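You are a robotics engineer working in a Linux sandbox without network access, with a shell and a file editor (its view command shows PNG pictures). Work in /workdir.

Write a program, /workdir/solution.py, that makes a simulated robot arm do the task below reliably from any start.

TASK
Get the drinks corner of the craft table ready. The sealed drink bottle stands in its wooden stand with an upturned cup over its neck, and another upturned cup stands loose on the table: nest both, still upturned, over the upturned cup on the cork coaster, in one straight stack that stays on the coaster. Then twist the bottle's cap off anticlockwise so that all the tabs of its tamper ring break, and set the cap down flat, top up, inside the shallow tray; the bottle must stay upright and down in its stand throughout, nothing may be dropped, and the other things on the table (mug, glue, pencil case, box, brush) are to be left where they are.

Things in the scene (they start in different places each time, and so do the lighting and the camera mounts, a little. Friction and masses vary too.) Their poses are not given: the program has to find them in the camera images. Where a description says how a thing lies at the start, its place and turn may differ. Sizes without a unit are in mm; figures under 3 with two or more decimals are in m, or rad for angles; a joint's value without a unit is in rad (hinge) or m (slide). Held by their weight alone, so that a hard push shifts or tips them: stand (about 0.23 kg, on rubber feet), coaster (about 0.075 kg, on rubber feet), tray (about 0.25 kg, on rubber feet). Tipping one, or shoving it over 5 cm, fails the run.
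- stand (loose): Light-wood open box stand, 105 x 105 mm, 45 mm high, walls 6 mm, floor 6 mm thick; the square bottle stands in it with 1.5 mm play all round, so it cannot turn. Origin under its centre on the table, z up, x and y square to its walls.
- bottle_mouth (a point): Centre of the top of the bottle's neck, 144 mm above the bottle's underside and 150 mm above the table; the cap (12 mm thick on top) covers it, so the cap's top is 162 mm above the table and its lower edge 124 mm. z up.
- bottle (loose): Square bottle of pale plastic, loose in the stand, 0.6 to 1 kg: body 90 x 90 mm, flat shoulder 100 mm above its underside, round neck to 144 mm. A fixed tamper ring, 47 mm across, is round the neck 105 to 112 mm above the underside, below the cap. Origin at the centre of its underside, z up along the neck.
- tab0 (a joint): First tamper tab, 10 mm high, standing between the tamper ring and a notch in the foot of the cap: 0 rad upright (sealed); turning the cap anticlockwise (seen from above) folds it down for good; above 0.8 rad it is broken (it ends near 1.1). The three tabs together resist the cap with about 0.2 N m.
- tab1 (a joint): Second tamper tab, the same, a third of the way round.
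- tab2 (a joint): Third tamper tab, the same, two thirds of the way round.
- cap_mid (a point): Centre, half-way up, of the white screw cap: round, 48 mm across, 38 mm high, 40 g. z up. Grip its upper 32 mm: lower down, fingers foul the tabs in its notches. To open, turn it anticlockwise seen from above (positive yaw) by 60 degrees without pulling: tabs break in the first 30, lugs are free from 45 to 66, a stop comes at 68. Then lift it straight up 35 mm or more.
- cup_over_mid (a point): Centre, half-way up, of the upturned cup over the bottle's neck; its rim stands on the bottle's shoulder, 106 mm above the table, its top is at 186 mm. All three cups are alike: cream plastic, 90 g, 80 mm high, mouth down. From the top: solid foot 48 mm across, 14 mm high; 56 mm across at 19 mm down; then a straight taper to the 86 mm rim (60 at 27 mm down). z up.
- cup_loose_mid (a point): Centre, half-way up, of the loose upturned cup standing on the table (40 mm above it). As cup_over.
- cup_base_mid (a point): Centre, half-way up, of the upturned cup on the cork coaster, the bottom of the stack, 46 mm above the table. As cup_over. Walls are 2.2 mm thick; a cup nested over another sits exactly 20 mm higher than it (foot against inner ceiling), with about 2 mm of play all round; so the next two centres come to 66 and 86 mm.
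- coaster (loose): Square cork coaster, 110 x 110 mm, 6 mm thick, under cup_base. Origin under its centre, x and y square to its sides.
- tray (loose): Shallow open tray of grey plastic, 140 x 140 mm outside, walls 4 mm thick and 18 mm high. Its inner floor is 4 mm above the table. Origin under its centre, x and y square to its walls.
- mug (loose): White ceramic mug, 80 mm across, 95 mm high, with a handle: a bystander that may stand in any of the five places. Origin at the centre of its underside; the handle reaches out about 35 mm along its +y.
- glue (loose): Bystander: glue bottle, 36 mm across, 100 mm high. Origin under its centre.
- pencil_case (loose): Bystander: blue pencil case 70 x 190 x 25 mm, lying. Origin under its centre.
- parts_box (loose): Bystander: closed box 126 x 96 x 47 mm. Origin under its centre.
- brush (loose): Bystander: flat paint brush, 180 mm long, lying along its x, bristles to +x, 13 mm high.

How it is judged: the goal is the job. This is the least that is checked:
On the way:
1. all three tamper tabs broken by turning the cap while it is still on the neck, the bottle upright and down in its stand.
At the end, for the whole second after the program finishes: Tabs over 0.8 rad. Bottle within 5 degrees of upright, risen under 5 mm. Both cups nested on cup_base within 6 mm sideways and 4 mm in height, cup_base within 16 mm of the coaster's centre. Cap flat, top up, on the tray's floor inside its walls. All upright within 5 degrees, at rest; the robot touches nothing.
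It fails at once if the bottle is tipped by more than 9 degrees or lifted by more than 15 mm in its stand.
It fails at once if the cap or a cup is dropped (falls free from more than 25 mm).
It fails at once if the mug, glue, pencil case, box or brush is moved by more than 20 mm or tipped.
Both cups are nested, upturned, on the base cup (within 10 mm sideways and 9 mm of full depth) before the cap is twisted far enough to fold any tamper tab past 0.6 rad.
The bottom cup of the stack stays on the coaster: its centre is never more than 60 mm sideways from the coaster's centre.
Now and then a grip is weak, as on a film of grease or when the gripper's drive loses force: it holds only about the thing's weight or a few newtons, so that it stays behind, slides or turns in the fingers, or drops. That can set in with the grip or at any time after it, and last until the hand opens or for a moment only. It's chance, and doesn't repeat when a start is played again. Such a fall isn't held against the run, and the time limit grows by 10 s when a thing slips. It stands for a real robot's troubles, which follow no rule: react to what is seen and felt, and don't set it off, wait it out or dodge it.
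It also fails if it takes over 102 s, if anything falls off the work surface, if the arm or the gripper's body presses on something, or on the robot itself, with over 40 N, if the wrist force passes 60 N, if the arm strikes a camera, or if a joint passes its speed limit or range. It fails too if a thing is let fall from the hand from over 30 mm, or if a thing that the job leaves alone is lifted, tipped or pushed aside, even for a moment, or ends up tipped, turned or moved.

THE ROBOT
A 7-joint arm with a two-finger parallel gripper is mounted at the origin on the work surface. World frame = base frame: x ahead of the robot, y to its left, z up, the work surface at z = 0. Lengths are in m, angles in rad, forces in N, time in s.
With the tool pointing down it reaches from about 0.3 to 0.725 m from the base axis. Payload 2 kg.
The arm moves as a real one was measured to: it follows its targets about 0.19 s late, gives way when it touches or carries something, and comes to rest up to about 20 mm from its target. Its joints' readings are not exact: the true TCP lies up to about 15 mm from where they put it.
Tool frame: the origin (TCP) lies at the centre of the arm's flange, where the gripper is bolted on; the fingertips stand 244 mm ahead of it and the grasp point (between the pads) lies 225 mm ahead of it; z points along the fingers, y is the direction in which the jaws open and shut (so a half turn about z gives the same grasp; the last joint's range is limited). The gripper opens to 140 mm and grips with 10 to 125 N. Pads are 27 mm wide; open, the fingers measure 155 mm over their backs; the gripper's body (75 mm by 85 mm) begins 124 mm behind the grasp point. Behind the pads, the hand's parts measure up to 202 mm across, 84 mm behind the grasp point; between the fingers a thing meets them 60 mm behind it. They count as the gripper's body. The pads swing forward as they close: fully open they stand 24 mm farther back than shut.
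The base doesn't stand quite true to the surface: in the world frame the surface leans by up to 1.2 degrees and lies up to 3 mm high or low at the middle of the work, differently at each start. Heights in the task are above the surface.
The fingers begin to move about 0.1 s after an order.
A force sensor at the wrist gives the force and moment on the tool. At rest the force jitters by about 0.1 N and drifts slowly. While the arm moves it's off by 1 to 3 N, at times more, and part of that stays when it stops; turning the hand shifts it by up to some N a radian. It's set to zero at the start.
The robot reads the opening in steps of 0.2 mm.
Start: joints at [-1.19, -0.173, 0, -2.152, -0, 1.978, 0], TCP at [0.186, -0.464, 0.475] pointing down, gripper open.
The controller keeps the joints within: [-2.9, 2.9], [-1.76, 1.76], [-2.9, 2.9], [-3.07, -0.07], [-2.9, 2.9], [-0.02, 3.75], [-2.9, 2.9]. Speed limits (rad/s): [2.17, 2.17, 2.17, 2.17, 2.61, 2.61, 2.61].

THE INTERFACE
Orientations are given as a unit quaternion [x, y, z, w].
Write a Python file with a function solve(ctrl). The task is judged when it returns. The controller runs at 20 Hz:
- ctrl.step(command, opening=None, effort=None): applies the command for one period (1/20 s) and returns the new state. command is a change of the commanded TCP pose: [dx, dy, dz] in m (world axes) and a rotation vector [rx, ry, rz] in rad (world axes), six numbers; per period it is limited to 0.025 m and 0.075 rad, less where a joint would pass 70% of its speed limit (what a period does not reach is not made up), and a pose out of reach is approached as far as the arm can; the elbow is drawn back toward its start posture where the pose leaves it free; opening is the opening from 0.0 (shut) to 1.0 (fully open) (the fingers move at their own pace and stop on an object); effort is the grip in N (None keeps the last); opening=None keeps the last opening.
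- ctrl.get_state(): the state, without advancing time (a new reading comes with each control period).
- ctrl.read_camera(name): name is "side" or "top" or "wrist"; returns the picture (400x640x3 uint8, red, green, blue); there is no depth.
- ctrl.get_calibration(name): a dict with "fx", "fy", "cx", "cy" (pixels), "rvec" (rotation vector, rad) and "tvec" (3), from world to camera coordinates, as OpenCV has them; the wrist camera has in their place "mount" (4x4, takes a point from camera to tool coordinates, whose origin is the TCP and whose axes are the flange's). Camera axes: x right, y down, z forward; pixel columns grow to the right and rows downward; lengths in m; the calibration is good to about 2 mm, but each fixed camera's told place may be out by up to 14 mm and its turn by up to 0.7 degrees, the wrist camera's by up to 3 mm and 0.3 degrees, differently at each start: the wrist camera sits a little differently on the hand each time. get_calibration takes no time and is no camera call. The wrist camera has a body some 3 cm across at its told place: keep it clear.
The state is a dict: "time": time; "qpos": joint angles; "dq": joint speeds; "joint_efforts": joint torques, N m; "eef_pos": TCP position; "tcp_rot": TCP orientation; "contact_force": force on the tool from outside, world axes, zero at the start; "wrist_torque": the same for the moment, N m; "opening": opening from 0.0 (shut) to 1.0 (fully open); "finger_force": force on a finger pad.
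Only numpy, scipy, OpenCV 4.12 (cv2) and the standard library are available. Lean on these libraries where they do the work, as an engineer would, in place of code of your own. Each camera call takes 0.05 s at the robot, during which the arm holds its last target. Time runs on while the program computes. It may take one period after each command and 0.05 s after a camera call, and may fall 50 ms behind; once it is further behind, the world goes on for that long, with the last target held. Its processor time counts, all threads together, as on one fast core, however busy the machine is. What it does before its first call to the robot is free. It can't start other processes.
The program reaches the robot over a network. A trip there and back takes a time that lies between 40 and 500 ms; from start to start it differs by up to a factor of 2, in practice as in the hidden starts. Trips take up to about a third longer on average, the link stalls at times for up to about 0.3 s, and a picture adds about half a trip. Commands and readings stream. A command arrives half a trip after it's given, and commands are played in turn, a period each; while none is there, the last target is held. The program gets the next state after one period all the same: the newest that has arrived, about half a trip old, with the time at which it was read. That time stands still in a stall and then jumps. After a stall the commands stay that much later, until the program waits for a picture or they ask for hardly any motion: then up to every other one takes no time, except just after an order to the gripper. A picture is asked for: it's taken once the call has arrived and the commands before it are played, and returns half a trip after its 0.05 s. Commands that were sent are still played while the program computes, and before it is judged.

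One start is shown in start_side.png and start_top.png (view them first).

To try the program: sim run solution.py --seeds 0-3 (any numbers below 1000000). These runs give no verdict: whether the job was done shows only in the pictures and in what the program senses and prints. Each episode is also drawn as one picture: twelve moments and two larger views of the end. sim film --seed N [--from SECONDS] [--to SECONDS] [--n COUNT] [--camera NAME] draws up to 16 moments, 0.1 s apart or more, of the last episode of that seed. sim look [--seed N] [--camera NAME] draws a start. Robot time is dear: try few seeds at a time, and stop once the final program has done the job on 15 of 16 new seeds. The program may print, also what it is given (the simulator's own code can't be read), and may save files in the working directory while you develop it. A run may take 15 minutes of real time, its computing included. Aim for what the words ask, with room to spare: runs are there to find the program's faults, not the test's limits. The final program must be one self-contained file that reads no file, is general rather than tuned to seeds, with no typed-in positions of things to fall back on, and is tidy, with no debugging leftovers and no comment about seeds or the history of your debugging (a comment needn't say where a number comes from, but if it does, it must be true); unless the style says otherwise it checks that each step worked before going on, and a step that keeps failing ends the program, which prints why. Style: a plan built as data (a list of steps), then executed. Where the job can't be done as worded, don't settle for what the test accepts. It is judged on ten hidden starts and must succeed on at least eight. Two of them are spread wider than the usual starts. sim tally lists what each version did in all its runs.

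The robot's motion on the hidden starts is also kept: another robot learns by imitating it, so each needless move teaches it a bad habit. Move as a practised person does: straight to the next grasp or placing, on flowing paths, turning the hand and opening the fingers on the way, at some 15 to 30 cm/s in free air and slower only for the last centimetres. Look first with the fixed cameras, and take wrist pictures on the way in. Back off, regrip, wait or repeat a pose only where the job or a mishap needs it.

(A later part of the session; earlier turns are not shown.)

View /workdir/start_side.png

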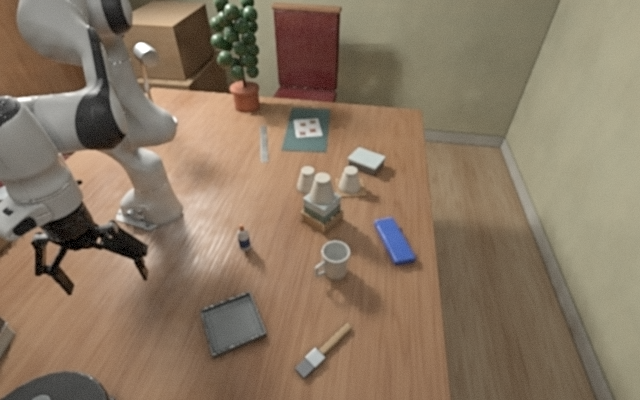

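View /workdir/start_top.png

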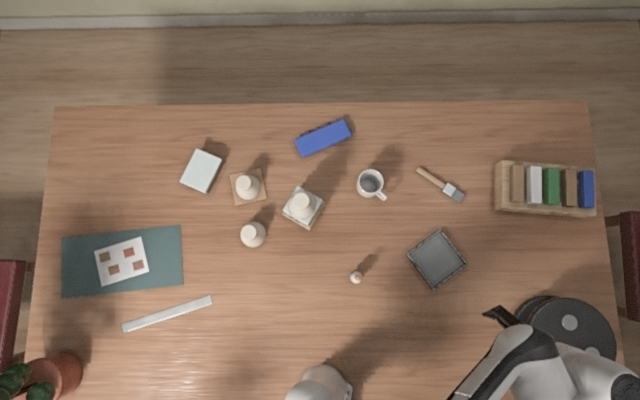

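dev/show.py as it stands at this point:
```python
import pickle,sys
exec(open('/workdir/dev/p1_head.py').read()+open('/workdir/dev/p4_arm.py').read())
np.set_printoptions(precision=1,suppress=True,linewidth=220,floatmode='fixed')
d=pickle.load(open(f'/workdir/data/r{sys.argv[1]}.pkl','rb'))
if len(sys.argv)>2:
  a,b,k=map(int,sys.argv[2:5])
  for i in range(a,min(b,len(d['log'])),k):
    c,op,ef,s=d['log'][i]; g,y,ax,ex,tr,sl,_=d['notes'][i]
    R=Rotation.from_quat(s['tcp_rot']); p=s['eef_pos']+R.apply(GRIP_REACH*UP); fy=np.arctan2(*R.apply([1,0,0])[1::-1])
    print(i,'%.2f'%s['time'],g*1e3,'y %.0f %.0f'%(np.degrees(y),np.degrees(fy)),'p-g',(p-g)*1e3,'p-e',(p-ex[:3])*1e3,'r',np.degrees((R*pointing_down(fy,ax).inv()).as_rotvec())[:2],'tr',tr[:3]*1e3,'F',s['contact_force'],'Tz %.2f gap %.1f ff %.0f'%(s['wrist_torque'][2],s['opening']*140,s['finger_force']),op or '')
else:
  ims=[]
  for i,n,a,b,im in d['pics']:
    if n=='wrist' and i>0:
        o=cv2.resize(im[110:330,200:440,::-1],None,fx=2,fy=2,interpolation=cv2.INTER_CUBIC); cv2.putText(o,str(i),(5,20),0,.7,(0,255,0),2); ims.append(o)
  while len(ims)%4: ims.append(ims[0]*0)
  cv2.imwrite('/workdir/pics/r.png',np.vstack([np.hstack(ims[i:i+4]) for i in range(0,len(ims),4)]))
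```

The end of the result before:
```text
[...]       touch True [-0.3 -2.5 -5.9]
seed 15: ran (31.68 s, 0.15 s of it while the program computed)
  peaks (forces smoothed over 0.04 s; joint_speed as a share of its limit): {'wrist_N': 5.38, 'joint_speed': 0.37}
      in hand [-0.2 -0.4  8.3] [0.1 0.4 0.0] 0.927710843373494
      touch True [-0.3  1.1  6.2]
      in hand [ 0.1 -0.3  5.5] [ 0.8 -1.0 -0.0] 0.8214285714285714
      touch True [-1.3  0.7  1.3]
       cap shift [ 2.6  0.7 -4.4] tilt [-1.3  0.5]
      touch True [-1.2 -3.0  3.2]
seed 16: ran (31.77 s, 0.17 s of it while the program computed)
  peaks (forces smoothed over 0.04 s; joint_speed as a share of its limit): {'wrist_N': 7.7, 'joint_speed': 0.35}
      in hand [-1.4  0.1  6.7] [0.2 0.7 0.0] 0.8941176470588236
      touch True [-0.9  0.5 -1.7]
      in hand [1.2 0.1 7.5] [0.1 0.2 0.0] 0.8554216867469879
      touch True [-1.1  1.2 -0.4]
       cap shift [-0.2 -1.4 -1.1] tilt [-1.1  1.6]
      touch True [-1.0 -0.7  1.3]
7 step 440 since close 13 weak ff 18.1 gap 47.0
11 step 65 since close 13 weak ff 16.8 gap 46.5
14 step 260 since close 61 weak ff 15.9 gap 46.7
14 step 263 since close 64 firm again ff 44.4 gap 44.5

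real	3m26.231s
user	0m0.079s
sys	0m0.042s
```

```bash
cd /workdir; python3 dev/show.py 14; python3 dev/show.py 14 100 135 1 | cut -c 1-200;  python3 dev/show.py 14 250 280 1 | cut -c 1-200; python3 dev/show.py 7 434 520 2 | cut -c 1-200;  python3 dev/show.py 11 58 100 2 | cut -c 1-200; ls pics | tail -20
```

View /workdir/pics/r.png

```text
100 5.83 [397.7 -66.2 201.4] y -0 -9 p-g [  4.2 -84.6   2.1] p-e [ 5.6 -3.6  1.4] r [-0.0 -0.8] tr [-1.7  0.7 -0.9] F [-0.2 -1.2 -1.1] Tz -0.01 gap 44.9 ff 40 
101 5.87 [397.9 -53.7 200.9] y 1 -8 p-g [  4.1 -86.6   3.2] p-e [ 5.5 -5.5  1.6] r [-0.0 -0.8] tr [-1.7  0.7 -0.9] F [-0.3  0.7 -1.3] Tz -0.01 gap 44.9 ff 40 
102 5.94 [398.1 -41.2 200.4] y 2 -6 p-g [  4.0 -80.1   3.9] p-e [5.4 1.0 1.7] r [ 0.0 -0.8] tr [-1.8  0.7 -1.0] F [-0.9 -0.0 -0.8] Tz -0.01 gap 44.9 ff 40 
103 5.98 [398.3 -28.7 199.9] y 4 -5 p-g [  3.7 -82.1   4.1] p-e [ 5.2 -0.9  1.5] r [ 0.0 -0.9] tr [-1.8  0.7 -1.0] F [ 0.0 -0.2 -1.2] Tz -0.01 gap 44.9 ff 40 
104 6.04 [398.5 -16.3 199.4] y 5 -3 p-g [  3.5 -79.8   4.0] p-e [4.9 1.3 1.1] r [ 0.1 -0.9] tr [-1.9  0.7 -1.0] F [ 0.2 -0.6 -1.0] Tz -0.01 gap 44.9 ff 40 
105 6.09 [398.8  -3.8 198.8] y 6 -2 p-g [  3.2 -79.7   3.8] p-e [4.7 1.4 0.7] r [ 0.2 -0.8] tr [-1.9  0.7 -1.0] F [-0.1  0.5 -1.2] Tz -0.01 gap 44.9 ff 40 
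106 6.14 [399.0   8.7 198.3] y 7 -0 p-g [  2.9 -79.7   3.5] p-e [4.4 1.5 0.3] r [ 0.2 -0.8] tr [-1.9  0.7 -1.0] F [ 0.0 -0.1 -2.0] Tz 0.00 gap 44.9 ff 40 
107 6.19 [399.2  21.2 197.8] y 9 1 p-g [  2.7 -79.9   3.3] p-e [4.1 1.3 0.1] r [ 0.2 -0.8] tr [-2.0  0.7 -1.0] F [ 1.4  0.8 -1.5] Tz -0.01 gap 44.9 ff 40 
108 6.23 [399.4  33.7 197.3] y 10 2 p-g [  2.4 -82.2   3.2] p-e [ 3.8 -1.0 -0.0] r [ 0.2 -0.8] tr [-2.0  0.7 -1.0] F [ 1.0 -0.0 -1.8] Tz -0.01 gap 44.9 ff 40 
109 6.28 [399.7  46.2 196.8] y 11 3 p-g [  2.2 -82.4   3.1] p-e [ 3.7 -1.2 -0.2] r [ 0.2 -0.7] tr [-2.1  0.7 -1.0] F [-0.1  0.6 -1.3] Tz -0.01 gap 44.9 ff 40 
110 6.33 [399.9  58.7 196.3] y 12 4 p-g [  2.1 -82.5   3.0] p-e [ 3.5 -1.3 -0.3] r [ 0.2 -0.7] tr [-2.1  0.7 -1.0] F [-0.9 -0.2 -1.8] Tz -0.00 gap 44.9 ff 40 
111 6.39 [400.1  71.2 195.8] y 14 5 p-g [  2.0 -80.5   2.9] p-e [ 3.5  0.7 -0.4] r [ 0.2 -0.7] tr [-2.1  0.7 -1.0] F [ 0.3 -0.3 -1.5] Tz -0.01 gap 44.9 ff 40 
112 6.44 [400.3  83.6 195.2] y 15 7 p-g [  1.8 -80.5   2.9] p-e [ 3.2  0.6 -0.5] r [ 0.2 -0.7] tr [-2.2  0.7 -1.0] F [ 0.7  0.2 -0.6] Tz -0.01 gap 44.9 ff 40 
113 6.49 [400.5  96.1 194.7] y 16 8 p-g [  1.2 -80.7   2.8] p-e [ 2.6  0.5 -0.5] r [ 0.2 -0.7] tr [-2.2  0.7 -1.0] F [ 0.6  0.2 -1.2] Tz -0.01 gap 44.9 ff 40 
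114 6.53 [400.8 108.6 194.2] y 17 9 p-g [  0.4 -83.0   2.8] p-e [ 1.8 -1.9 -0.5] r [ 0.2 -0.7] tr [-2.2  0.7 -1.0] F [ 1.3  0.9 -0.9] Tz 0.00 gap 44.9 ff 40 
115 6.58 [401.0 121.1 193.7] y 19 10 p-g [ -0.9 -83.5   2.7] p-e [ 0.5 -2.3 -0.6] r [ 0.2 -0.7] tr [-2.2  0.7 -1.0] F [ 0.7 -0.0 -0.8] Tz -0.01 gap 44.9 ff 40 
116 6.63 [401.2 133.6 193.2] y 20 11 p-g [ -2.6 -84.1   2.6] p-e [-1.1 -3.0 -0.7] r [ 0.1 -0.7] tr [-2.3  0.7 -1.0] F [ 0.8  0.6 -1.8] Tz -0.00 gap 44.9 ff 40 
117 6.68 [401.4 146.1 192.7] y 21 12 p-g [ -4.4 -85.0   2.6] p-e [-3.0 -3.8 -0.8] r [ 0.0 -0.7] tr [-2.2  0.7 -1.0] F [ 0.3  0.5 -1.2] Tz -0.01 gap 44.9 ff 40 
118 6.73 [401.6 158.6 192.2] y 22 14 p-g [ -5.7 -85.8   2.8] p-e [-4.3 -4.7 -0.6] r [-0.1 -0.8] tr [-2.2  0.7 -1.0] F [-0.6  0.5 -1.5] Tz -0.02 gap 44.9 ff 40 
119 6.78 [401.9 171.0 191.6] y 24 15 p-g [ -6.1 -88.3   3.3] p-e [-4.7 -7.2 -0.0] r [-0.1 -0.8] tr [-2.2  0.7 -1.0] F [-0.5 -0.1 -1.7] Tz 0.00 gap 44.9 ff 40 
120 6.83 [402.1 182.9 191.2] y 25 16 p-g [ -5.6 -86.0   4.0] p-e [-4.2 -5.5  0.6] r [-0.0 -0.8] tr [-2.1  0.7 -1.0] F [-0.5  0.1 -2.3] Tz -0.01 gap 44.9 ff 40 
121 6.88 [402.3 193.9 190.7] y 26 17 p-g [ -5.2 -86.6   4.4] p-e [-3.8 -7.6  1.1] r [ 0.0 -0.7] tr [-2.1  0.7 -1.0] F [-0.2 -0.1 -1.6] Tz 0.00 gap 44.9 ff 40 
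122 6.94 [402.4 203.2 190.3] y 27 19 p-g [ -4.3 -79.1   4.5] p-e [-3.0 -3.2  1.3] r [ 0.2 -0.6] tr [-2.1  0.7 -1.0] F [-0.3 -0.2 -1.5] Tz 0.01 gap 44.9 ff 40 
123 6.98 [402.6 210.5 190.0] y 28 20 p-g [ -4.1 -75.7   4.4] p-e [-2.8 -5.0  1.5] r [ 0.3 -0.4] tr [-2.0  0.7 -1.0] F [-0.1  0.7 -1.1] Tz -0.00 gap 44.9 ff 40 
124 7.03 [402.7 215.6 189.8] y 28 21 p-g [ -4.0 -69.9   4.2] p-e [-2.9 -6.6  1.5] r [ 0.4 -0.3] tr [-2.0  0.7 -1.0] F [ 0.3  0.6 -1.8] Tz -0.01 gap 44.9 ff 40 
125 7.09 [402.7 218.6 189.7] y 29 23 p-g [ -4.1 -55.5   3.5] p-e [-3.2 -1.4  1.3] r [ 0.7 -0.1] tr [-2.0  0.7 -1.0] F [-0.2 -0.0 -1.4] Tz 0.00 gap 44.9 ff 40 
126 7.12 [402.7 220.1 189.6] y 29 23 p-g [ -4.4 -48.2   3.1] p-e [-3.6 -4.4  1.3] r [0.8 0.1] tr [-1.9  0.7 -1.0] F [ 0.4 -0.1 -1.5] Tz -0.00 gap 44.9 ff 40 
127 7.19 [402.7 220.6 189.6] y 29 25 p-g [ -4.8 -32.7   2.4] p-e [-4.2  0.8  1.0] r [0.9 0.3] tr [-1.9  0.7 -1.0] F [ 0.6  0.3 -1.2] Tz -0.01 gap 44.9 ff 40 
128 7.22 [402.7 220.7 189.6] y 29 25 p-g [ -4.8 -27.8   2.1] p-e [-4.3 -3.6  1.1] r [0.8 0.3] tr [-1.8  0.7 -1.0] F [ 0.4  1.0 -0.8] Tz -0.01 gap 44.9 ff 40 
129 7.28 [402.7 220.7 189.6] y 29 27 p-g [ -4.5 -16.6   1.3] p-e [-4.2 -0.0  0.6] r [0.4 0.3] tr [-1.8  0.7 -1.1] F [ 0.5  0.9 -1.1] Tz 0.00 gap 44.9 ff 40 
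130 7.34 [402.7 220.7 189.6] y 29 28 p-g [-4.6 -8.5  0.6] p-e [-4.4  2.3  0.1] r [0.3 0.4] tr [-1.7  0.7 -1.1] F [-0.4  2.0 -0.9] Tz 0.01 gap 44.9 ff 40 
131 7.62 [402.7 220.7 189.5] y 29 29 p-g [-3.9  2.4 -1.4] p-e [-3.9  3.0 -1.6] r [0.2 0.7] tr [-1.7  0.7 -1.1] F [-0.2  0.5 -1.5] Tz 0.00 gap 44.9 ff 40 
132 7.62 [402.4 220.9 188.9] y 29 29 p-g [-3.6  2.2 -0.8] p-e [-3.9  2.7 -1.6] r [0.2 0.7] tr [-1.7  0.7 -1.1] F [-0.2  0.5 -1.5] Tz 0.00 gap 44.9 ff 40 
133 7.73 [401.6 221.3 187.4] y 29 29 p-g [-2.3  0.9  0.6] p-e [-3.4  1.8 -1.6] r [0.2 0.7] tr [-1.6  0.7 -1.0] F [ 0.1  0.1 -1.6] Tz -0.01 gap 44.9 ff 40 
134 7.78 [400.3 222.1 184.8] y 29 29 p-g [-0.8 -0.0  3.3] p-e [-3.2  1.5 -1.5] r [0.2 0.7] tr [-1.6  0.7 -1.0] F [ 0.1  0.2 -1.4] Tz 0.00 gap 44.9 ff 40 
250 14.47 [394.2 233.6 212.6] y 31 30 p-g [ 5.5  1.8 10.0] p-e [ 1.5 -1.1 -4.3] r [-0.3 -0.2] tr [-3.2 -1.1  0.6] F [ 0.6  0.5 -1.2] Tz -0.01 gap 45.1 ff 40 
251 14.48 [392.7 232.5 207.0] y 31 30 p-g [ 7.0  2.9 15.5] p-e [ 1.7 -1.0 -4.0] r [-0.3 -0.2] tr [-3.2 -1.1  0.6] F [ 0.5  0.5 -1.1] Tz -0.01 gap 45.1 ff 40 
252 14.53 [391.3 231.5 201.3] y 31 30 p-g [ 8.6  4.0 21.0] p-e [ 2.1 -0.8 -3.4] r [-0.3 -0.2] tr [-3.2 -1.1  0.6] F [ 0.2  0.4 -1.3] Tz -0.02 gap 45.1 ff 40 
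253 14.62 [390.2 230.5 195.6] y 31 30 p-g [10.1  4.9 24.9] p-e [ 2.9 -0.5 -3.6] r [-0.2 -0.3] tr [-3.3 -1.1  0.6] F [ 0.5  0.1 -0.5] Tz -0.01 gap 45.1 ff 40 
254 14.66 [389.4 229.8 189.8] y 31 30 p-g [11.0  5.4 29.4] p-e [ 3.6 -0.2 -2.4] r [-0.2 -0.4] tr [-3.4 -1.1  0.6] F [ 0.7  0.2 -0.3] Tz -0.01 gap 45.1 ff 40 
255 14.72 [388.9 229.3 183.9] y 31 30 p-g [11.0  5.3 31.1] p-e [ 4.2 -0.2 -2.9] r [-0.1 -0.5] tr [-3.5 -1.1  0.7] F [ 0.5 -0.1 -0.5] Tz -0.01 gap 45.1 ff 40 
256 14.77 [388.7 228.9 177.9] y 31 30 p-g [10.6  4.9 33.5] p-e [ 4.8  0.0 -2.1] r [-0.1 -0.5] tr [-3.6 -1.1  0.7] F [ 0.5  0.0 -0.9] Tz -0.01 gap 45.1 ff 40 
257 14.82 [388.8 228.6 172.0] y 31 30 p-g [ 9.2  4.1 33.6] p-e [ 4.7 -0.2 -3.1] r [-0.1 -0.5] tr [-3.6 -1.1  0.7] F [ 0.7  0.2 -0.4] Tz -0.01 gap 45.1 ff 40 
258 14.85 [388.8 228.4 166.2] y 31 30 p-g [ 8.4  3.8 36.6] p-e [ 5.2  0.2 -0.7] r [-0.1 -0.5] tr [-3.7 -1.1  0.7] F [ 0.7  0.2 -0.4] Tz -0.01 gap 45.1 ff 40 
259 14.93 [388.9 228.2 160.8] y 31 30 p-g [ 6.0  2.3 33.2] p-e [ 3.9 -0.6 -3.9] r [-0.1 -0.4] tr [-3.8 -1.1  0.8] F [-0.3  0.3 -0.5] Tz -0.00 gap 45.1 ff 40 
260 14.97 [389.0 228.0 156.3] y 31 30 p-g [ 4.3  1.4 32.0] p-e [ 3.1 -1.0 -4.1] r [-0.1 -0.3] tr [-3.9 -1.1  0.8] F [-0.3  0.2 -0.9] Tz -0.01 gap 46.7 ff 16 
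261 15.01 [389.0 227.9 152.8] y 31 30 p-g [ 3.3  0.9 31.7] p-e [ 2.8 -1.0 -2.1] r [-0.1 -0.3] tr [-4.0 -1.1  0.8] F [-0.4 -0.3 -0.2] Tz -0.01 gap 47.0 ff 11 
262 15.07 [389.1 227.8 150.3] y 31 30 p-g [ 2.2  0.3 27.6] p-e [ 2.0 -1.3 -2.9] r [-0.0 -0.3] tr [-4.0 -1.1  0.8] F [ 0.3 -0.3 -0.5] Tz -0.00 gap 47.2 ff 9 
263 15.10 [389.1 227.7 148.5] y 31 30 p-g [ 1.7  0.1 25.6] p-e [ 1.7 -1.1 -0.8] r [-0.0 -0.3] tr [-4.1 -1.0  0.8] F [ 0.4 -0.4 -0.9] Tz -0.01 gap 44.5 ff 44 
264 15.13 [389.1 227.7 147.1] y 31 30 p-g [ 1.3 -0.1 23.1] p-e [ 1.4 -1.1  1.0] r [-0.0 -0.2] tr [-4.1 -1.0  0.8] F [ 0.5 -0.0 -1.3] Tz -0.01 gap 44.5 ff 43 
265 15.22 [389.1 227.6 145.9] y 31 30 p-g [ 0.5 -0.4 15.1] p-e [ 0.7 -1.2 -3.0] r [ 0.0 -0.1] tr [-4.1 -1.0  0.8] F [-0.3  0.7 -0.6] Tz -0.01 gap 44.5 ff 43 
266 15.27 [389.2 227.6 144.6] y 31 30 p-g [ 0.1 -0.5 11.3] p-e [ 0.3 -1.1 -3.6] r [ 0.1 -0.0] tr [-4.2 -1.0  0.8] F [ 0.3  0.3 -1.3] Tz -0.01 gap 44.5 ff 43 
267 15.32 [389.2 227.5 143.4] y 31 30 p-g [-0.3 -0.6  7.5] p-e [-0.2 -1.1 -5.0] r [0.1 0.1] tr [-4.2 -1.0  0.8] F [ 0.9  0.6 -2.0] Tz -0.01 gap 44.5 ff 43 
268 15.36 [389.2 227.5 142.1] y 31 30 p-g [-0.5 -0.6  6.3] p-e [-0.4 -1.1 -4.5] r [0.0 0.2] tr [-4.2 -0.9  0.8] F [ 0.2  0.4 -1.9] Tz -0.01 gap 44.5 ff 43 
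269 15.41 [389.2 227.4 140.9] y 31 30 p-g [-0.7 -0.6  4.6] p-e [-0.6 -1.0 -5.1] r [0.0 0.2] tr [-4.1 -0.9  0.8] F [ 0.2 -0.0 -1.4] Tz -0.00 gap 44.5 ff 43 
270 15.46 [389.2 227.4 139.7] y 31 30 p-g [-0.8 -0.5  3.7] p-e [-0.6 -0.8 -5.4] r [0.0 0.3] tr [-4.1 -0.9  0.8] F [ 0.2  0.4 -1.3] Tz -0.01 gap 44.5 ff 43 
271 15.53 [389.3 227.3 138.4] y 31 30 p-g [-0.7 -0.2  2.9] p-e [-0.5 -0.6 -5.7] r [0.1 0.3] tr [-4.1 -0.9  0.8] F [ 0.8 -0.1 -1.1] Tz -0.01 gap 44.5 ff 43 
272 15.57 [389.3 227.3 137.2] y 31 30 p-g [-0.6 -0.1  3.3] p-e [-0.4 -0.4 -5.2] r [0.1 0.3] tr [-4.1 -0.9  0.8] F [ 0.4 -0.1 -0.9] Tz -0.00 gap 44.5 ff 43 
273 15.58 [389.3 227.2 135.9] y 31 30 p-g [-0.5  0.0  4.2] p-e [-0.4 -0.3 -4.1] r [0.1 0.3] tr [-4.1 -0.9  0.8] F [ 0.5  0.2 -1.1] Tz -0.01 gap 44.5 ff 43 
274 15.67 [389.3 227.2 134.7] y 31 30 p-g [-0.3  0.2  4.0] p-e [-0.2 -0.1 -4.2] r [0.1 0.3] tr [-4.1 -0.9  0.8] F [ 0.1 -0.0 -0.9] Tz -0.01 gap 44.5 ff 43 
275 15.72 [389.3 227.1 133.4] y 31 30 p-g [-0.3  0.3  4.4] p-e [-0.1  0.0 -3.8] r [0.1 0.3] tr [-4.1 -0.9  0.8] F [-0.0 -0.0 -1.1] Tz 0.00 gap 44.5 ff 43 
276 15.77 [389.3 227.1 132.2] y 31 30 p-g [-0.2  0.4  4.7] p-e [-0.1  0.1 -3.4] r [0.1 0.2] tr [-4.1 -0.9  0.8] F [ 0.3  0.1 -0.9] Tz 0.00 gap 44.5 ff 43 
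277 15.82 [389.4 227.0 130.9] y 31 30 p-g [-0.2  0.4  4.8] p-e [-0.1  0.1 -3.4] r [0.1 0.2] tr [-4.1 -0.9  0.8] F [-0.2  0.5 -0.8] Tz -0.00 gap 44.5 ff 43 
278 15.86 [389.4 227.0 129.7] y 31 30 p-g [-0.2  0.4  5.2] p-e [-0.1  0.1 -2.9] r [0.1 0.2] tr [-4.1 -0.9  0.8] F [ 0.1  0.5 -1.0] Tz -0.01 gap 44.5 ff 43 
279 15.93 [389.4 226.9 128.6] y 31 30 p-g [-0.2  0.3  4.7] p-e [-0.1  0.0 -3.2] r [0.1 0.2] tr [-4.1 -0.9  0.8] F [-0.2  0.5 -1.2] Tz -0.01 gap 44.5 ff 43 
434 24.90 [468.2 -52.2 142.3] y -35 -35 p-g [-1.0 -0.9 -0.5] p-e [-1.0 -0.9 -0.5] r [-0.3  0.4] tr [-3.1 -0.9 -2.5] F [-0.4  0.2  0.0] Tz 0.01 gap 53.4 ff 0 
436 25.00 [468.2 -52.2 142.3] y -35 -35 p-g [-0.3 -0.6  0.0] p-e [-0.3 -0.6 -0.0] r [-0.3  0.2] tr [-3.1 -0.9 -2.5] F [-0.5  0.3  1.6] Tz -0.00 gap 45.1 ff 59 
438 25.07 [468.2 -52.2 142.3] y -34 -35 p-g [-0.3 -0.6  0.0] p-e [-0.3 -0.6  0.0] r [-0.3  0.2] tr [-3.1 -0.9 -2.5] F [-0.8  0.1  1.5] Tz 0.01 gap 45.1 ff 59 
440 25.20 [468.2 -52.2 142.3] y -31 -35 p-g [-0.4 -0.6  0.0] p-e [-0.4 -0.6  0.0] r [-0.3  0.2] tr [-3.1 -0.9 -2.5] F [-0.3  0.3  0.2] Tz 0.01 gap 47.0 ff 18 
442 25.30 [468.2 -52.2 142.3] y -26 -35 p-g [-0.5 -0.5 -0.1] p-e [-0.5 -0.5 -0.1] r [-0.3  0.3] tr [-3.1 -0.9 -2.5] F [-0.6  0.1  0.4] Tz 0.01 gap 47.7 ff 4 
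444 25.40 [468.2 -52.2 142.3] y -21 -34 p-g [-0.5 -0.5 -0.1] p-e [-0.5 -0.5 -0.1] r [-0.3  0.3] tr [-3.1 -0.9 -2.5] F [-0.1  0.1  0.6] Tz -0.02 gap 47.7 ff 3 
446 25.48 [468.2 -52.2 142.3] y -16 -32 p-g [-0.5 -0.5 -0.1] p-e [-0.5 -0.5 -0.1] r [-0.3  0.3] tr [-3.1 -0.9 -2.5] F [-0.1  0.3  0.5] Tz -0.02 gap 47.7 ff 3 
448 25.58 [468.2 -52.2 142.3] y -11 -29 p-g [-0.4 -0.5 -0.1] p-e [-0.4 -0.5 -0.1] r [-0.3  0.3] tr [-3.1 -0.9 -2.5] F [-0.3  0.5  0.8] Tz -0.01 gap 47.7 ff 3 
450 25.68 [468.2 -52.2 142.3] y -6 -24 p-g [-0.4 -0.5 -0.1] p-e [-0.4 -0.5 -0.1] r [-0.3  0.2] tr [-3.1 -0.9 -2.5] F [-0.1  1.0  0.4] Tz -0.00 gap 47.7 ff 3 
452 25.79 [468.2 -52.2 142.3] y -0 -19 p-g [-0.3 -0.5 -0.0] p-e [-0.3 -0.5 -0.0] r [-0.3  0.2] tr [-3.1 -0.9 -2.5] F [-0.9  1.5  0.0] Tz 0.00 gap 47.7 ff 3 
454 25.89 [468.2 -52.2 142.3] y 5 -14 p-g [-0.3 -0.5 -0.0] p-e [-0.3 -0.5 -0.0] r [-0.3  0.2] tr [-3.1 -0.9 -2.5] F [-0.3  1.5 -0.2] Tz 0.01 gap 47.7 ff 3 
456 26.00 [468.2 -52.2 142.3] y 10 -8 p-g [-0.3 -0.4 -0.0] p-e [-0.3 -0.4 -0.0] r [-0.3  0.2] tr [-3.1 -0.9 -2.5] F [-0.6  1.4 -0.3] Tz 0.01 gap 47.7 ff 3 
458 26.10 [468.2 -52.2 142.3] y 15 -3 p-g [-0.2 -0.2 -0.0] p-e [-0.2 -0.2 -0.0] r [-0.3  0.2] tr [-3.1 -0.9 -2.5] F [-0.6  0.5  0.3] Tz 0.01 gap 47.7 ff 3 
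460 26.19 [468.2 -52.2 142.3] y 20 2 p-g [-0.3 -0.1 -0.1] p-e [-0.3 -0.1 -0.1] r [-0.2  0.2] tr [-3.1 -0.9 -2.5] F [-1.3  1.1 -0.2] Tz 0.02 gap 47.7 ff 3 
462 26.28 [468.2 -52.2 142.3] y 23 6 p-g [-0.3 -0.1 -0.1] p-e [-0.3 -0.1 -0.1] r [-0.2  0.2] tr [-3.1 -0.9 -2.5] F [-2.0  1.0  0.1] Tz 0.01 gap 47.7 ff 3 
464 26.38 [468.2 -52.2 142.3] y 24 12 p-g [-0.3  0.1 -0.1] p-e [-0.3  0.1 -0.1] r [-0.1  0.2] tr [-3.1 -0.9 -2.5] F [-1.5  1.1  0.6] Tz 0.01 gap 47.7 ff 3 
466 26.50 [468.2 -52.2 142.3] y 24 17 p-g [-0.3  0.2 -0.2] p-e [-0.3  0.2 -0.2] r [-0.1  0.2] tr [-3.1 -0.9 -2.5] F [-1.1  0.5  0.1] Tz 0.02 gap 47.7 ff 3 
468 26.60 [468.2 -52.2 142.3] y 24 21 p-g [-0.4  0.4 -0.3] p-e [-0.4  0.4 -0.3] r [-0.0  0.2] tr [-3.1 -0.9 -2.5] F [-1.4  0.7  0.6] Tz 0.03 gap 47.7 ff 3 
470 26.70 [468.2 -52.2 142.3] y 24 23 p-g [-0.5  0.5 -0.4] p-e [-0.5  0.5 -0.4] r [-0.0  0.2] tr [-3.1 -0.9 -2.5] F [-1.3  0.6  0.0] Tz 0.02 gap 47.7 ff 3 
472 26.81 [468.2 -52.2 142.3] y 24 24 p-g [-0.5  0.5 -0.4] p-e [-0.5  0.5 -0.4] r [-0.0  0.2] tr [-3.1 -0.9 -2.5] F [-1.6  1.0 -0.1] Tz 0.02 gap 47.7 ff 3 
474 26.88 [468.2 -52.2 142.3] y 24 24 p-g [-0.5  0.5 -0.5] p-e [-0.5  0.5 -0.5] r [-0.0  0.3] tr [-3.1 -0.9 -2.5] F [-1.1  0.7 -0.1] Tz 0.02 gap 47.7 ff 3 
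476 27.00 [468.2 -52.2 142.5] y 24 24 p-g [-0.5  0.5 -0.7] p-e [-0.5  0.5 -0.5] r [-0.0  0.3] tr [-3.1 -0.9 -2.5] F [-1.3  0.7 -0.1] Tz 0.01 gap 47.7 ff 3 
478 27.10 [468.2 -52.2 143.7] y 24 24 p-g [-0.5  0.5 -1.8] p-e [-0.5  0.5 -0.5] r [-0.0  0.3] tr [-3.1 -0.9 -2.5] F [-1.4  0.6 -0.1] Tz 0.01 gap 47.7 ff 3 
480 27.18 [468.1 -52.2 146.1] y 24 24 p-g [-0.4  0.5 -4.2] p-e [-0.5  0.5 -0.5] r [-0.0  0.3] tr [-3.1 -0.9 -2.5] F [-1.3  0.5 -0.0] Tz 0.01 gap 47.7 ff 3 
482 27.29 [468.0 -52.2 149.1] y 24 24 p-g [-0.3  0.5 -7.2] p-e [-0.5  0.5 -0.8] r [-0.0  0.3] tr [-3.1 -0.9 -2.5] F [-1.4  0.7 -0.0] Tz 0.01 gap 47.7 ff 3 
484 27.38 [467.9 -52.3 152.3] y 24 24 p-g [ -0.2   0.5 -10.4] p-e [-0.5  0.5 -1.9] r [-0.0  0.3] tr [-3.1 -0.9 -2.5] F [-1.4  0.8 -0.2] Tz 0.01 gap 47.7 ff 3 
486 27.48 [467.7 -52.3 156.5] y 24 24 p-g [ -0.1   0.6 -14.5] p-e [-0.5  0.5 -3.9] r [-0.0  0.3] tr [-3.0 -0.9 -2.5] F [-1.2  0.5 -0.6] Tz 0.01 gap 47.7 ff 3 
488 27.60 [467.5 -52.3 161.8] y 24 24 p-g [ -0.2   0.6 -18.6] p-e [-0.7  0.5 -5.3] r [0.0 0.3] tr [-3.0 -0.9 -2.5] F [-1.3  0.3 -0.7] Tz 0.00 gap 47.7 ff 3 
490 27.70 [467.3 -52.3 167.4] y 24 24 p-g [  0.1   0.6 -21.7] p-e [-0.5  0.6 -6.0] r [0.0 0.4] tr [-3.0 -1.0 -2.5] F [-1.2  0.1 -0.5] Tz 0.01 gap 47.7 ff 3 
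492 27.80 [467.2 -52.4 171.0] y 24 24 p-g [  0.2   0.7 -21.8] p-e [-0.3  0.6 -6.5] r [0.0 0.4] tr [-2.9 -1.0 -2.5] F [-1.2  0.0 -0.3] Tz 0.01 gap 47.7 ff 3 
494 27.86 [467.1 -52.4 172.2] y 24 24 p-g [  0.3   0.7 -20.4] p-e [-0.1  0.6 -9.0] r [0.1 0.4] tr [-2.9 -1.0 -2.5] F [-1.1  0.1 -0.4] Tz 0.02 gap 47.7 ff 3 
496 28.00 [467.1 -52.4 172.3] y 24 24 p-g [  0.3   0.8 -12.9] p-e [ 0.1  0.8 -6.4] r [0.1 0.3] tr [-2.9 -1.1 -2.5] F [-1.1  0.3 -0.6] Tz 0.02 gap 47.7 ff 3 
498 28.09 [467.1 -52.4 172.4] y 24 24 p-g [ 0.5  1.0 -8.1] p-e [ 0.4  0.9 -5.1] r [0.1 0.2] tr [-2.9 -1.1 -2.5] F [-1.8  0.4  0.3] Tz 0.02 gap 47.4 ff 3 
500 28.18 [467.1 -52.4 172.4] y 24 24 p-g [ 0.7  1.0 -4.5] p-e [ 0.7  1.0 -3.4] r [0.1 0.1] tr [-2.9 -1.1 -2.5] F [-1.8  0.3  0.3] Tz 0.02 gap 47.2 ff 3 
502 28.28 [467.1 -52.4 172.4] y 24 24 p-g [ 1.9  0.1 -1.6] p-e [ 1.8  0.1 -1.1] r [ 0.1 -0.1] tr [-2.9 -1.1 -2.5] F [ 1.1 -3.4  0.9] Tz 0.01 gap 29.2 ff 3 
504 28.40 [467.1 -52.4 172.4] y 24 24 p-g [ 5.7 -4.7  3.6] p-e [ 5.7 -4.7  3.8] r [-0.0 -0.8] tr [-2.9 -1.1 -2.5] F [-0.6 -0.9  1.7] Tz -0.02 gap 1.6 ff 0 
506 28.49 [467.1 -52.4 172.4] y 24 24 p-g [ 3.9 -4.7  3.5] p-e [ 3.9 -4.7  3.5] r [-0.0 -0.5] tr [-2.9 -1.1 -2.5] F [-1.7  0.2  0.2] Tz 0.02 gap 0.0 ff 0 
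508 28.60 [467.1 -52.4 172.4] y 24 24 p-g [ 2.7 -2.2  3.1] p-e [ 2.7 -2.2  3.1] r [-0.0 -0.2] tr [-2.9 -1.1 -2.5] F [-1.4  0.9 -0.5] Tz 0.02 gap 0.0 ff 0 
58 3.72 [ 378.1 -399.3   76.4] y -47 -47 p-g [ 1.1 -0.7  0.1] p-e [ 1.1 -0.7  0.0] r [-0.0 -0.2] tr [-0.7  0.4 -0.5] F [ 0.3 -0.2  0.1] Tz 0.00 gap 82.1 ff 0 
60 3.98 [ 378.1 -399.3   76.4] y -47 -46 p-g [ 2.0 -0.9  0.3] p-e [ 2.0 -0.9  0.3] r [-0.2 -0.3] tr [-0.7  0.4 -0.5] F [-2.6 -1.0  5.2] Tz -0.14 gap 47.2 ff 6 
62 4.04 [ 378.1 -399.3   76.5] y -47 -46 p-g [ 2.6 -1.3  0.9] p-e [ 2.6 -1.3  1.0] r [-0.2 -0.3] tr [-0.7  0.4 -0.5] F [ 0.9 -0.2 -0.2] Tz -0.00 gap 44.9 ff 40 
64 4.19 [ 378.1 -399.3   78.7] y -46 -46 p-g [ 2.4 -1.1 -1.5] p-e [ 2.4 -1.1  0.8] r [-0.2 -0.3] tr [-0.7  0.4 -0.5] F [ 0.3 -0.3  0.0] Tz -0.00 gap 44.9 ff 40 
66 4.29 [ 378.1 -399.3   81.6] y -46 -46 p-g [ 2.2 -1.0 -4.6] p-e [ 2.2 -1.0  0.6] r [-0.2 -0.3] tr [-0.7  0.4 -0.5] F [ 0.3 -0.0  0.5] Tz 0.00 gap 47.4 ff 6 
68 4.39 [ 378.1 -399.3   81.6] y -46 -46 p-g [ 2.2 -1.0 -4.6] p-e [ 2.2 -1.0  0.3] r [-0.2 -0.3] tr [-0.7  0.4 -0.5] F [ 0.2 -0.0  0.6] Tz -0.00 gap 47.4 ff 6 
70 4.48 [ 378.1 -399.3   81.6] y -46 -46 p-g [ 2.2 -1.0 -4.6] p-e [ 2.2 -1.0 -2.1] r [-0.3 -0.3] tr [-0.7  0.5 -0.5] F [0.4 0.1 0.8] Tz -0.00 gap 47.4 ff 6 
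72 4.59 [ 378.1 -399.3   81.6] y -46 -46 p-g [ 2.3 -1.0 -4.5] p-e [ 2.3 -1.0 -3.6] r [-0.3 -0.3] tr [-0.8  0.5 -0.5] F [ 0.3 -0.2 -0.1] Tz -0.01 gap 47.4 ff 6 
74 4.67 [ 378.1 -399.3   81.6] y -46 -46 p-g [ 2.2 -1.0 -4.1] p-e [ 2.2 -1.0 -3.8] r [-0.3 -0.3] tr [-0.8  0.5 -0.5] F [ 0.3 -0.2 -0.4] Tz 0.01 gap 47.4 ff 5 
76 4.78 [ 378.1 -399.3   81.6] y -46 -46 p-g [ 2.2 -1.2 -2.9] p-e [ 2.2 -1.2 -2.8] r [-0.4 -0.3] tr [-0.8  0.5 -0.5] F [ 0.6  0.1 -0.4] Tz 0.01 gap 47.4 ff 5 
78 4.88 [ 378.1 -399.3   81.4] y -46 -46 p-g [ 2.2 -1.4 -1.9] p-e [ 2.2 -1.4 -1.9] r [-0.4 -0.3] tr [-0.8  0.5 -0.5] F [ 0.6  0.2 -0.1] Tz 0.01 gap 47.4 ff 5 
80 4.99 [ 378.1 -399.2   80.1] y -46 -46 p-g [ 2.2 -1.5 -0.1] p-e [ 2.1 -1.4 -1.5] r [-0.4 -0.3] tr [-0.8  0.5 -0.5] F [ 0.4  0.2 -0.3] Tz 0.00 gap 47.4 ff 5 
82 5.09 [ 378.0 -399.1   77.9] y -46 -46 p-g [ 2.2 -1.7  2.2] p-e [ 2.1 -1.5 -1.5] r [-0.5 -0.3] tr [-0.8  0.5 -0.5] F [ 0.3  0.2 -0.2] Tz -0.00 gap 47.4 ff 5 
84 5.19 [ 378.0 -399.0   76.5] y -46 -46 p-g [ 2.2 -1.8  3.6] p-e [ 2.1 -1.5 -1.2] r [-0.5 -0.2] tr [-0.8  0.5 -0.5] F [ 0.5  0.2 -0.1] Tz -0.00 gap 47.4 ff 6 
86 5.29 [ 378.0 -399.0   76.4] y -46 -46 p-g [ 2.2 -1.8  3.7] p-e [ 2.1 -1.6 -0.0] r [-0.5 -0.2] tr [-0.9  0.6 -0.5] F [ 0.5  0.4 -0.1] Tz 0.00 gap 47.4 ff 6 
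88 5.38 [ 378.0 -399.0   76.4] y -46 -46 p-g [ 2.1 -1.9  3.7] p-e [ 2.1 -1.8  1.7] r [-0.5 -0.2] tr [-1.0  0.6 -0.5] F [0.5 0.1 0.3] Tz 0.01 gap 47.4 ff 6 
90 5.49 [ 378.0 -399.0   76.4] y -46 -46 p-g [ 2.1 -1.9  3.7] p-e [ 2.1 -1.8  2.9] r [-0.5 -0.2] tr [-1.0  0.6 -0.5] F [0.6 0.2 0.2] Tz 0.01 gap 47.4 ff 6 
92 5.59 [ 378.0 -399.0   76.4] y -46 -46 p-g [ 2.1 -1.8  3.6] p-e [ 2.1 -1.8  3.4] r [-0.5 -0.2] tr [-1.0  0.6 -0.5] F [0.5 0.0 0.5] Tz -0.00 gap 47.4 ff 6 
94 5.68 [ 378.0 -399.0   77.1] y -46 -46 p-g [ 2.0 -1.8  2.8] p-e [ 2.0 -1.8  3.5] r [-0.5 -0.2] tr [-1.0  0.7 -0.5] F [0.5 0.1 0.5] Tz 0.00 gap 47.4 ff 6 
96 5.79 [ 378.0 -399.0   81.6] y -46 -46 p-g [ 1.7 -1.6 -2.0] p-e [ 1.7 -1.6  3.2] r [-0.5 -0.1] tr [-1.0  0.7 -0.5] F [ 0.4 -0.3  0.2] Tz 0.00 gap 65.4 ff 0 
98 5.89 [ 378.0 -399.0   92.2] y -46 -46 p-g [  1.0  -1.3 -13.1] p-e [ 1.0 -1.3  2.7] r [-0.4 -0.1] tr [-1.0  0.7 -0.5] F [ 0.5 -0.5  0.4] Tz -0.00 gap 81.9 ff 0 
film_41_10.png
film_41_11.png
film_41_12.png
film_41_13.png
film_41_14.png
film_41_15.png
film_41_16.png
film_41_5.png
film_41_6.png
film_41_7.png
film_41_8.png
film_41_9.png
look_1.png
look_2.png
look_3.png
m_side.png
m_top.png
part_0_2.png
r.png
r2.png
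```

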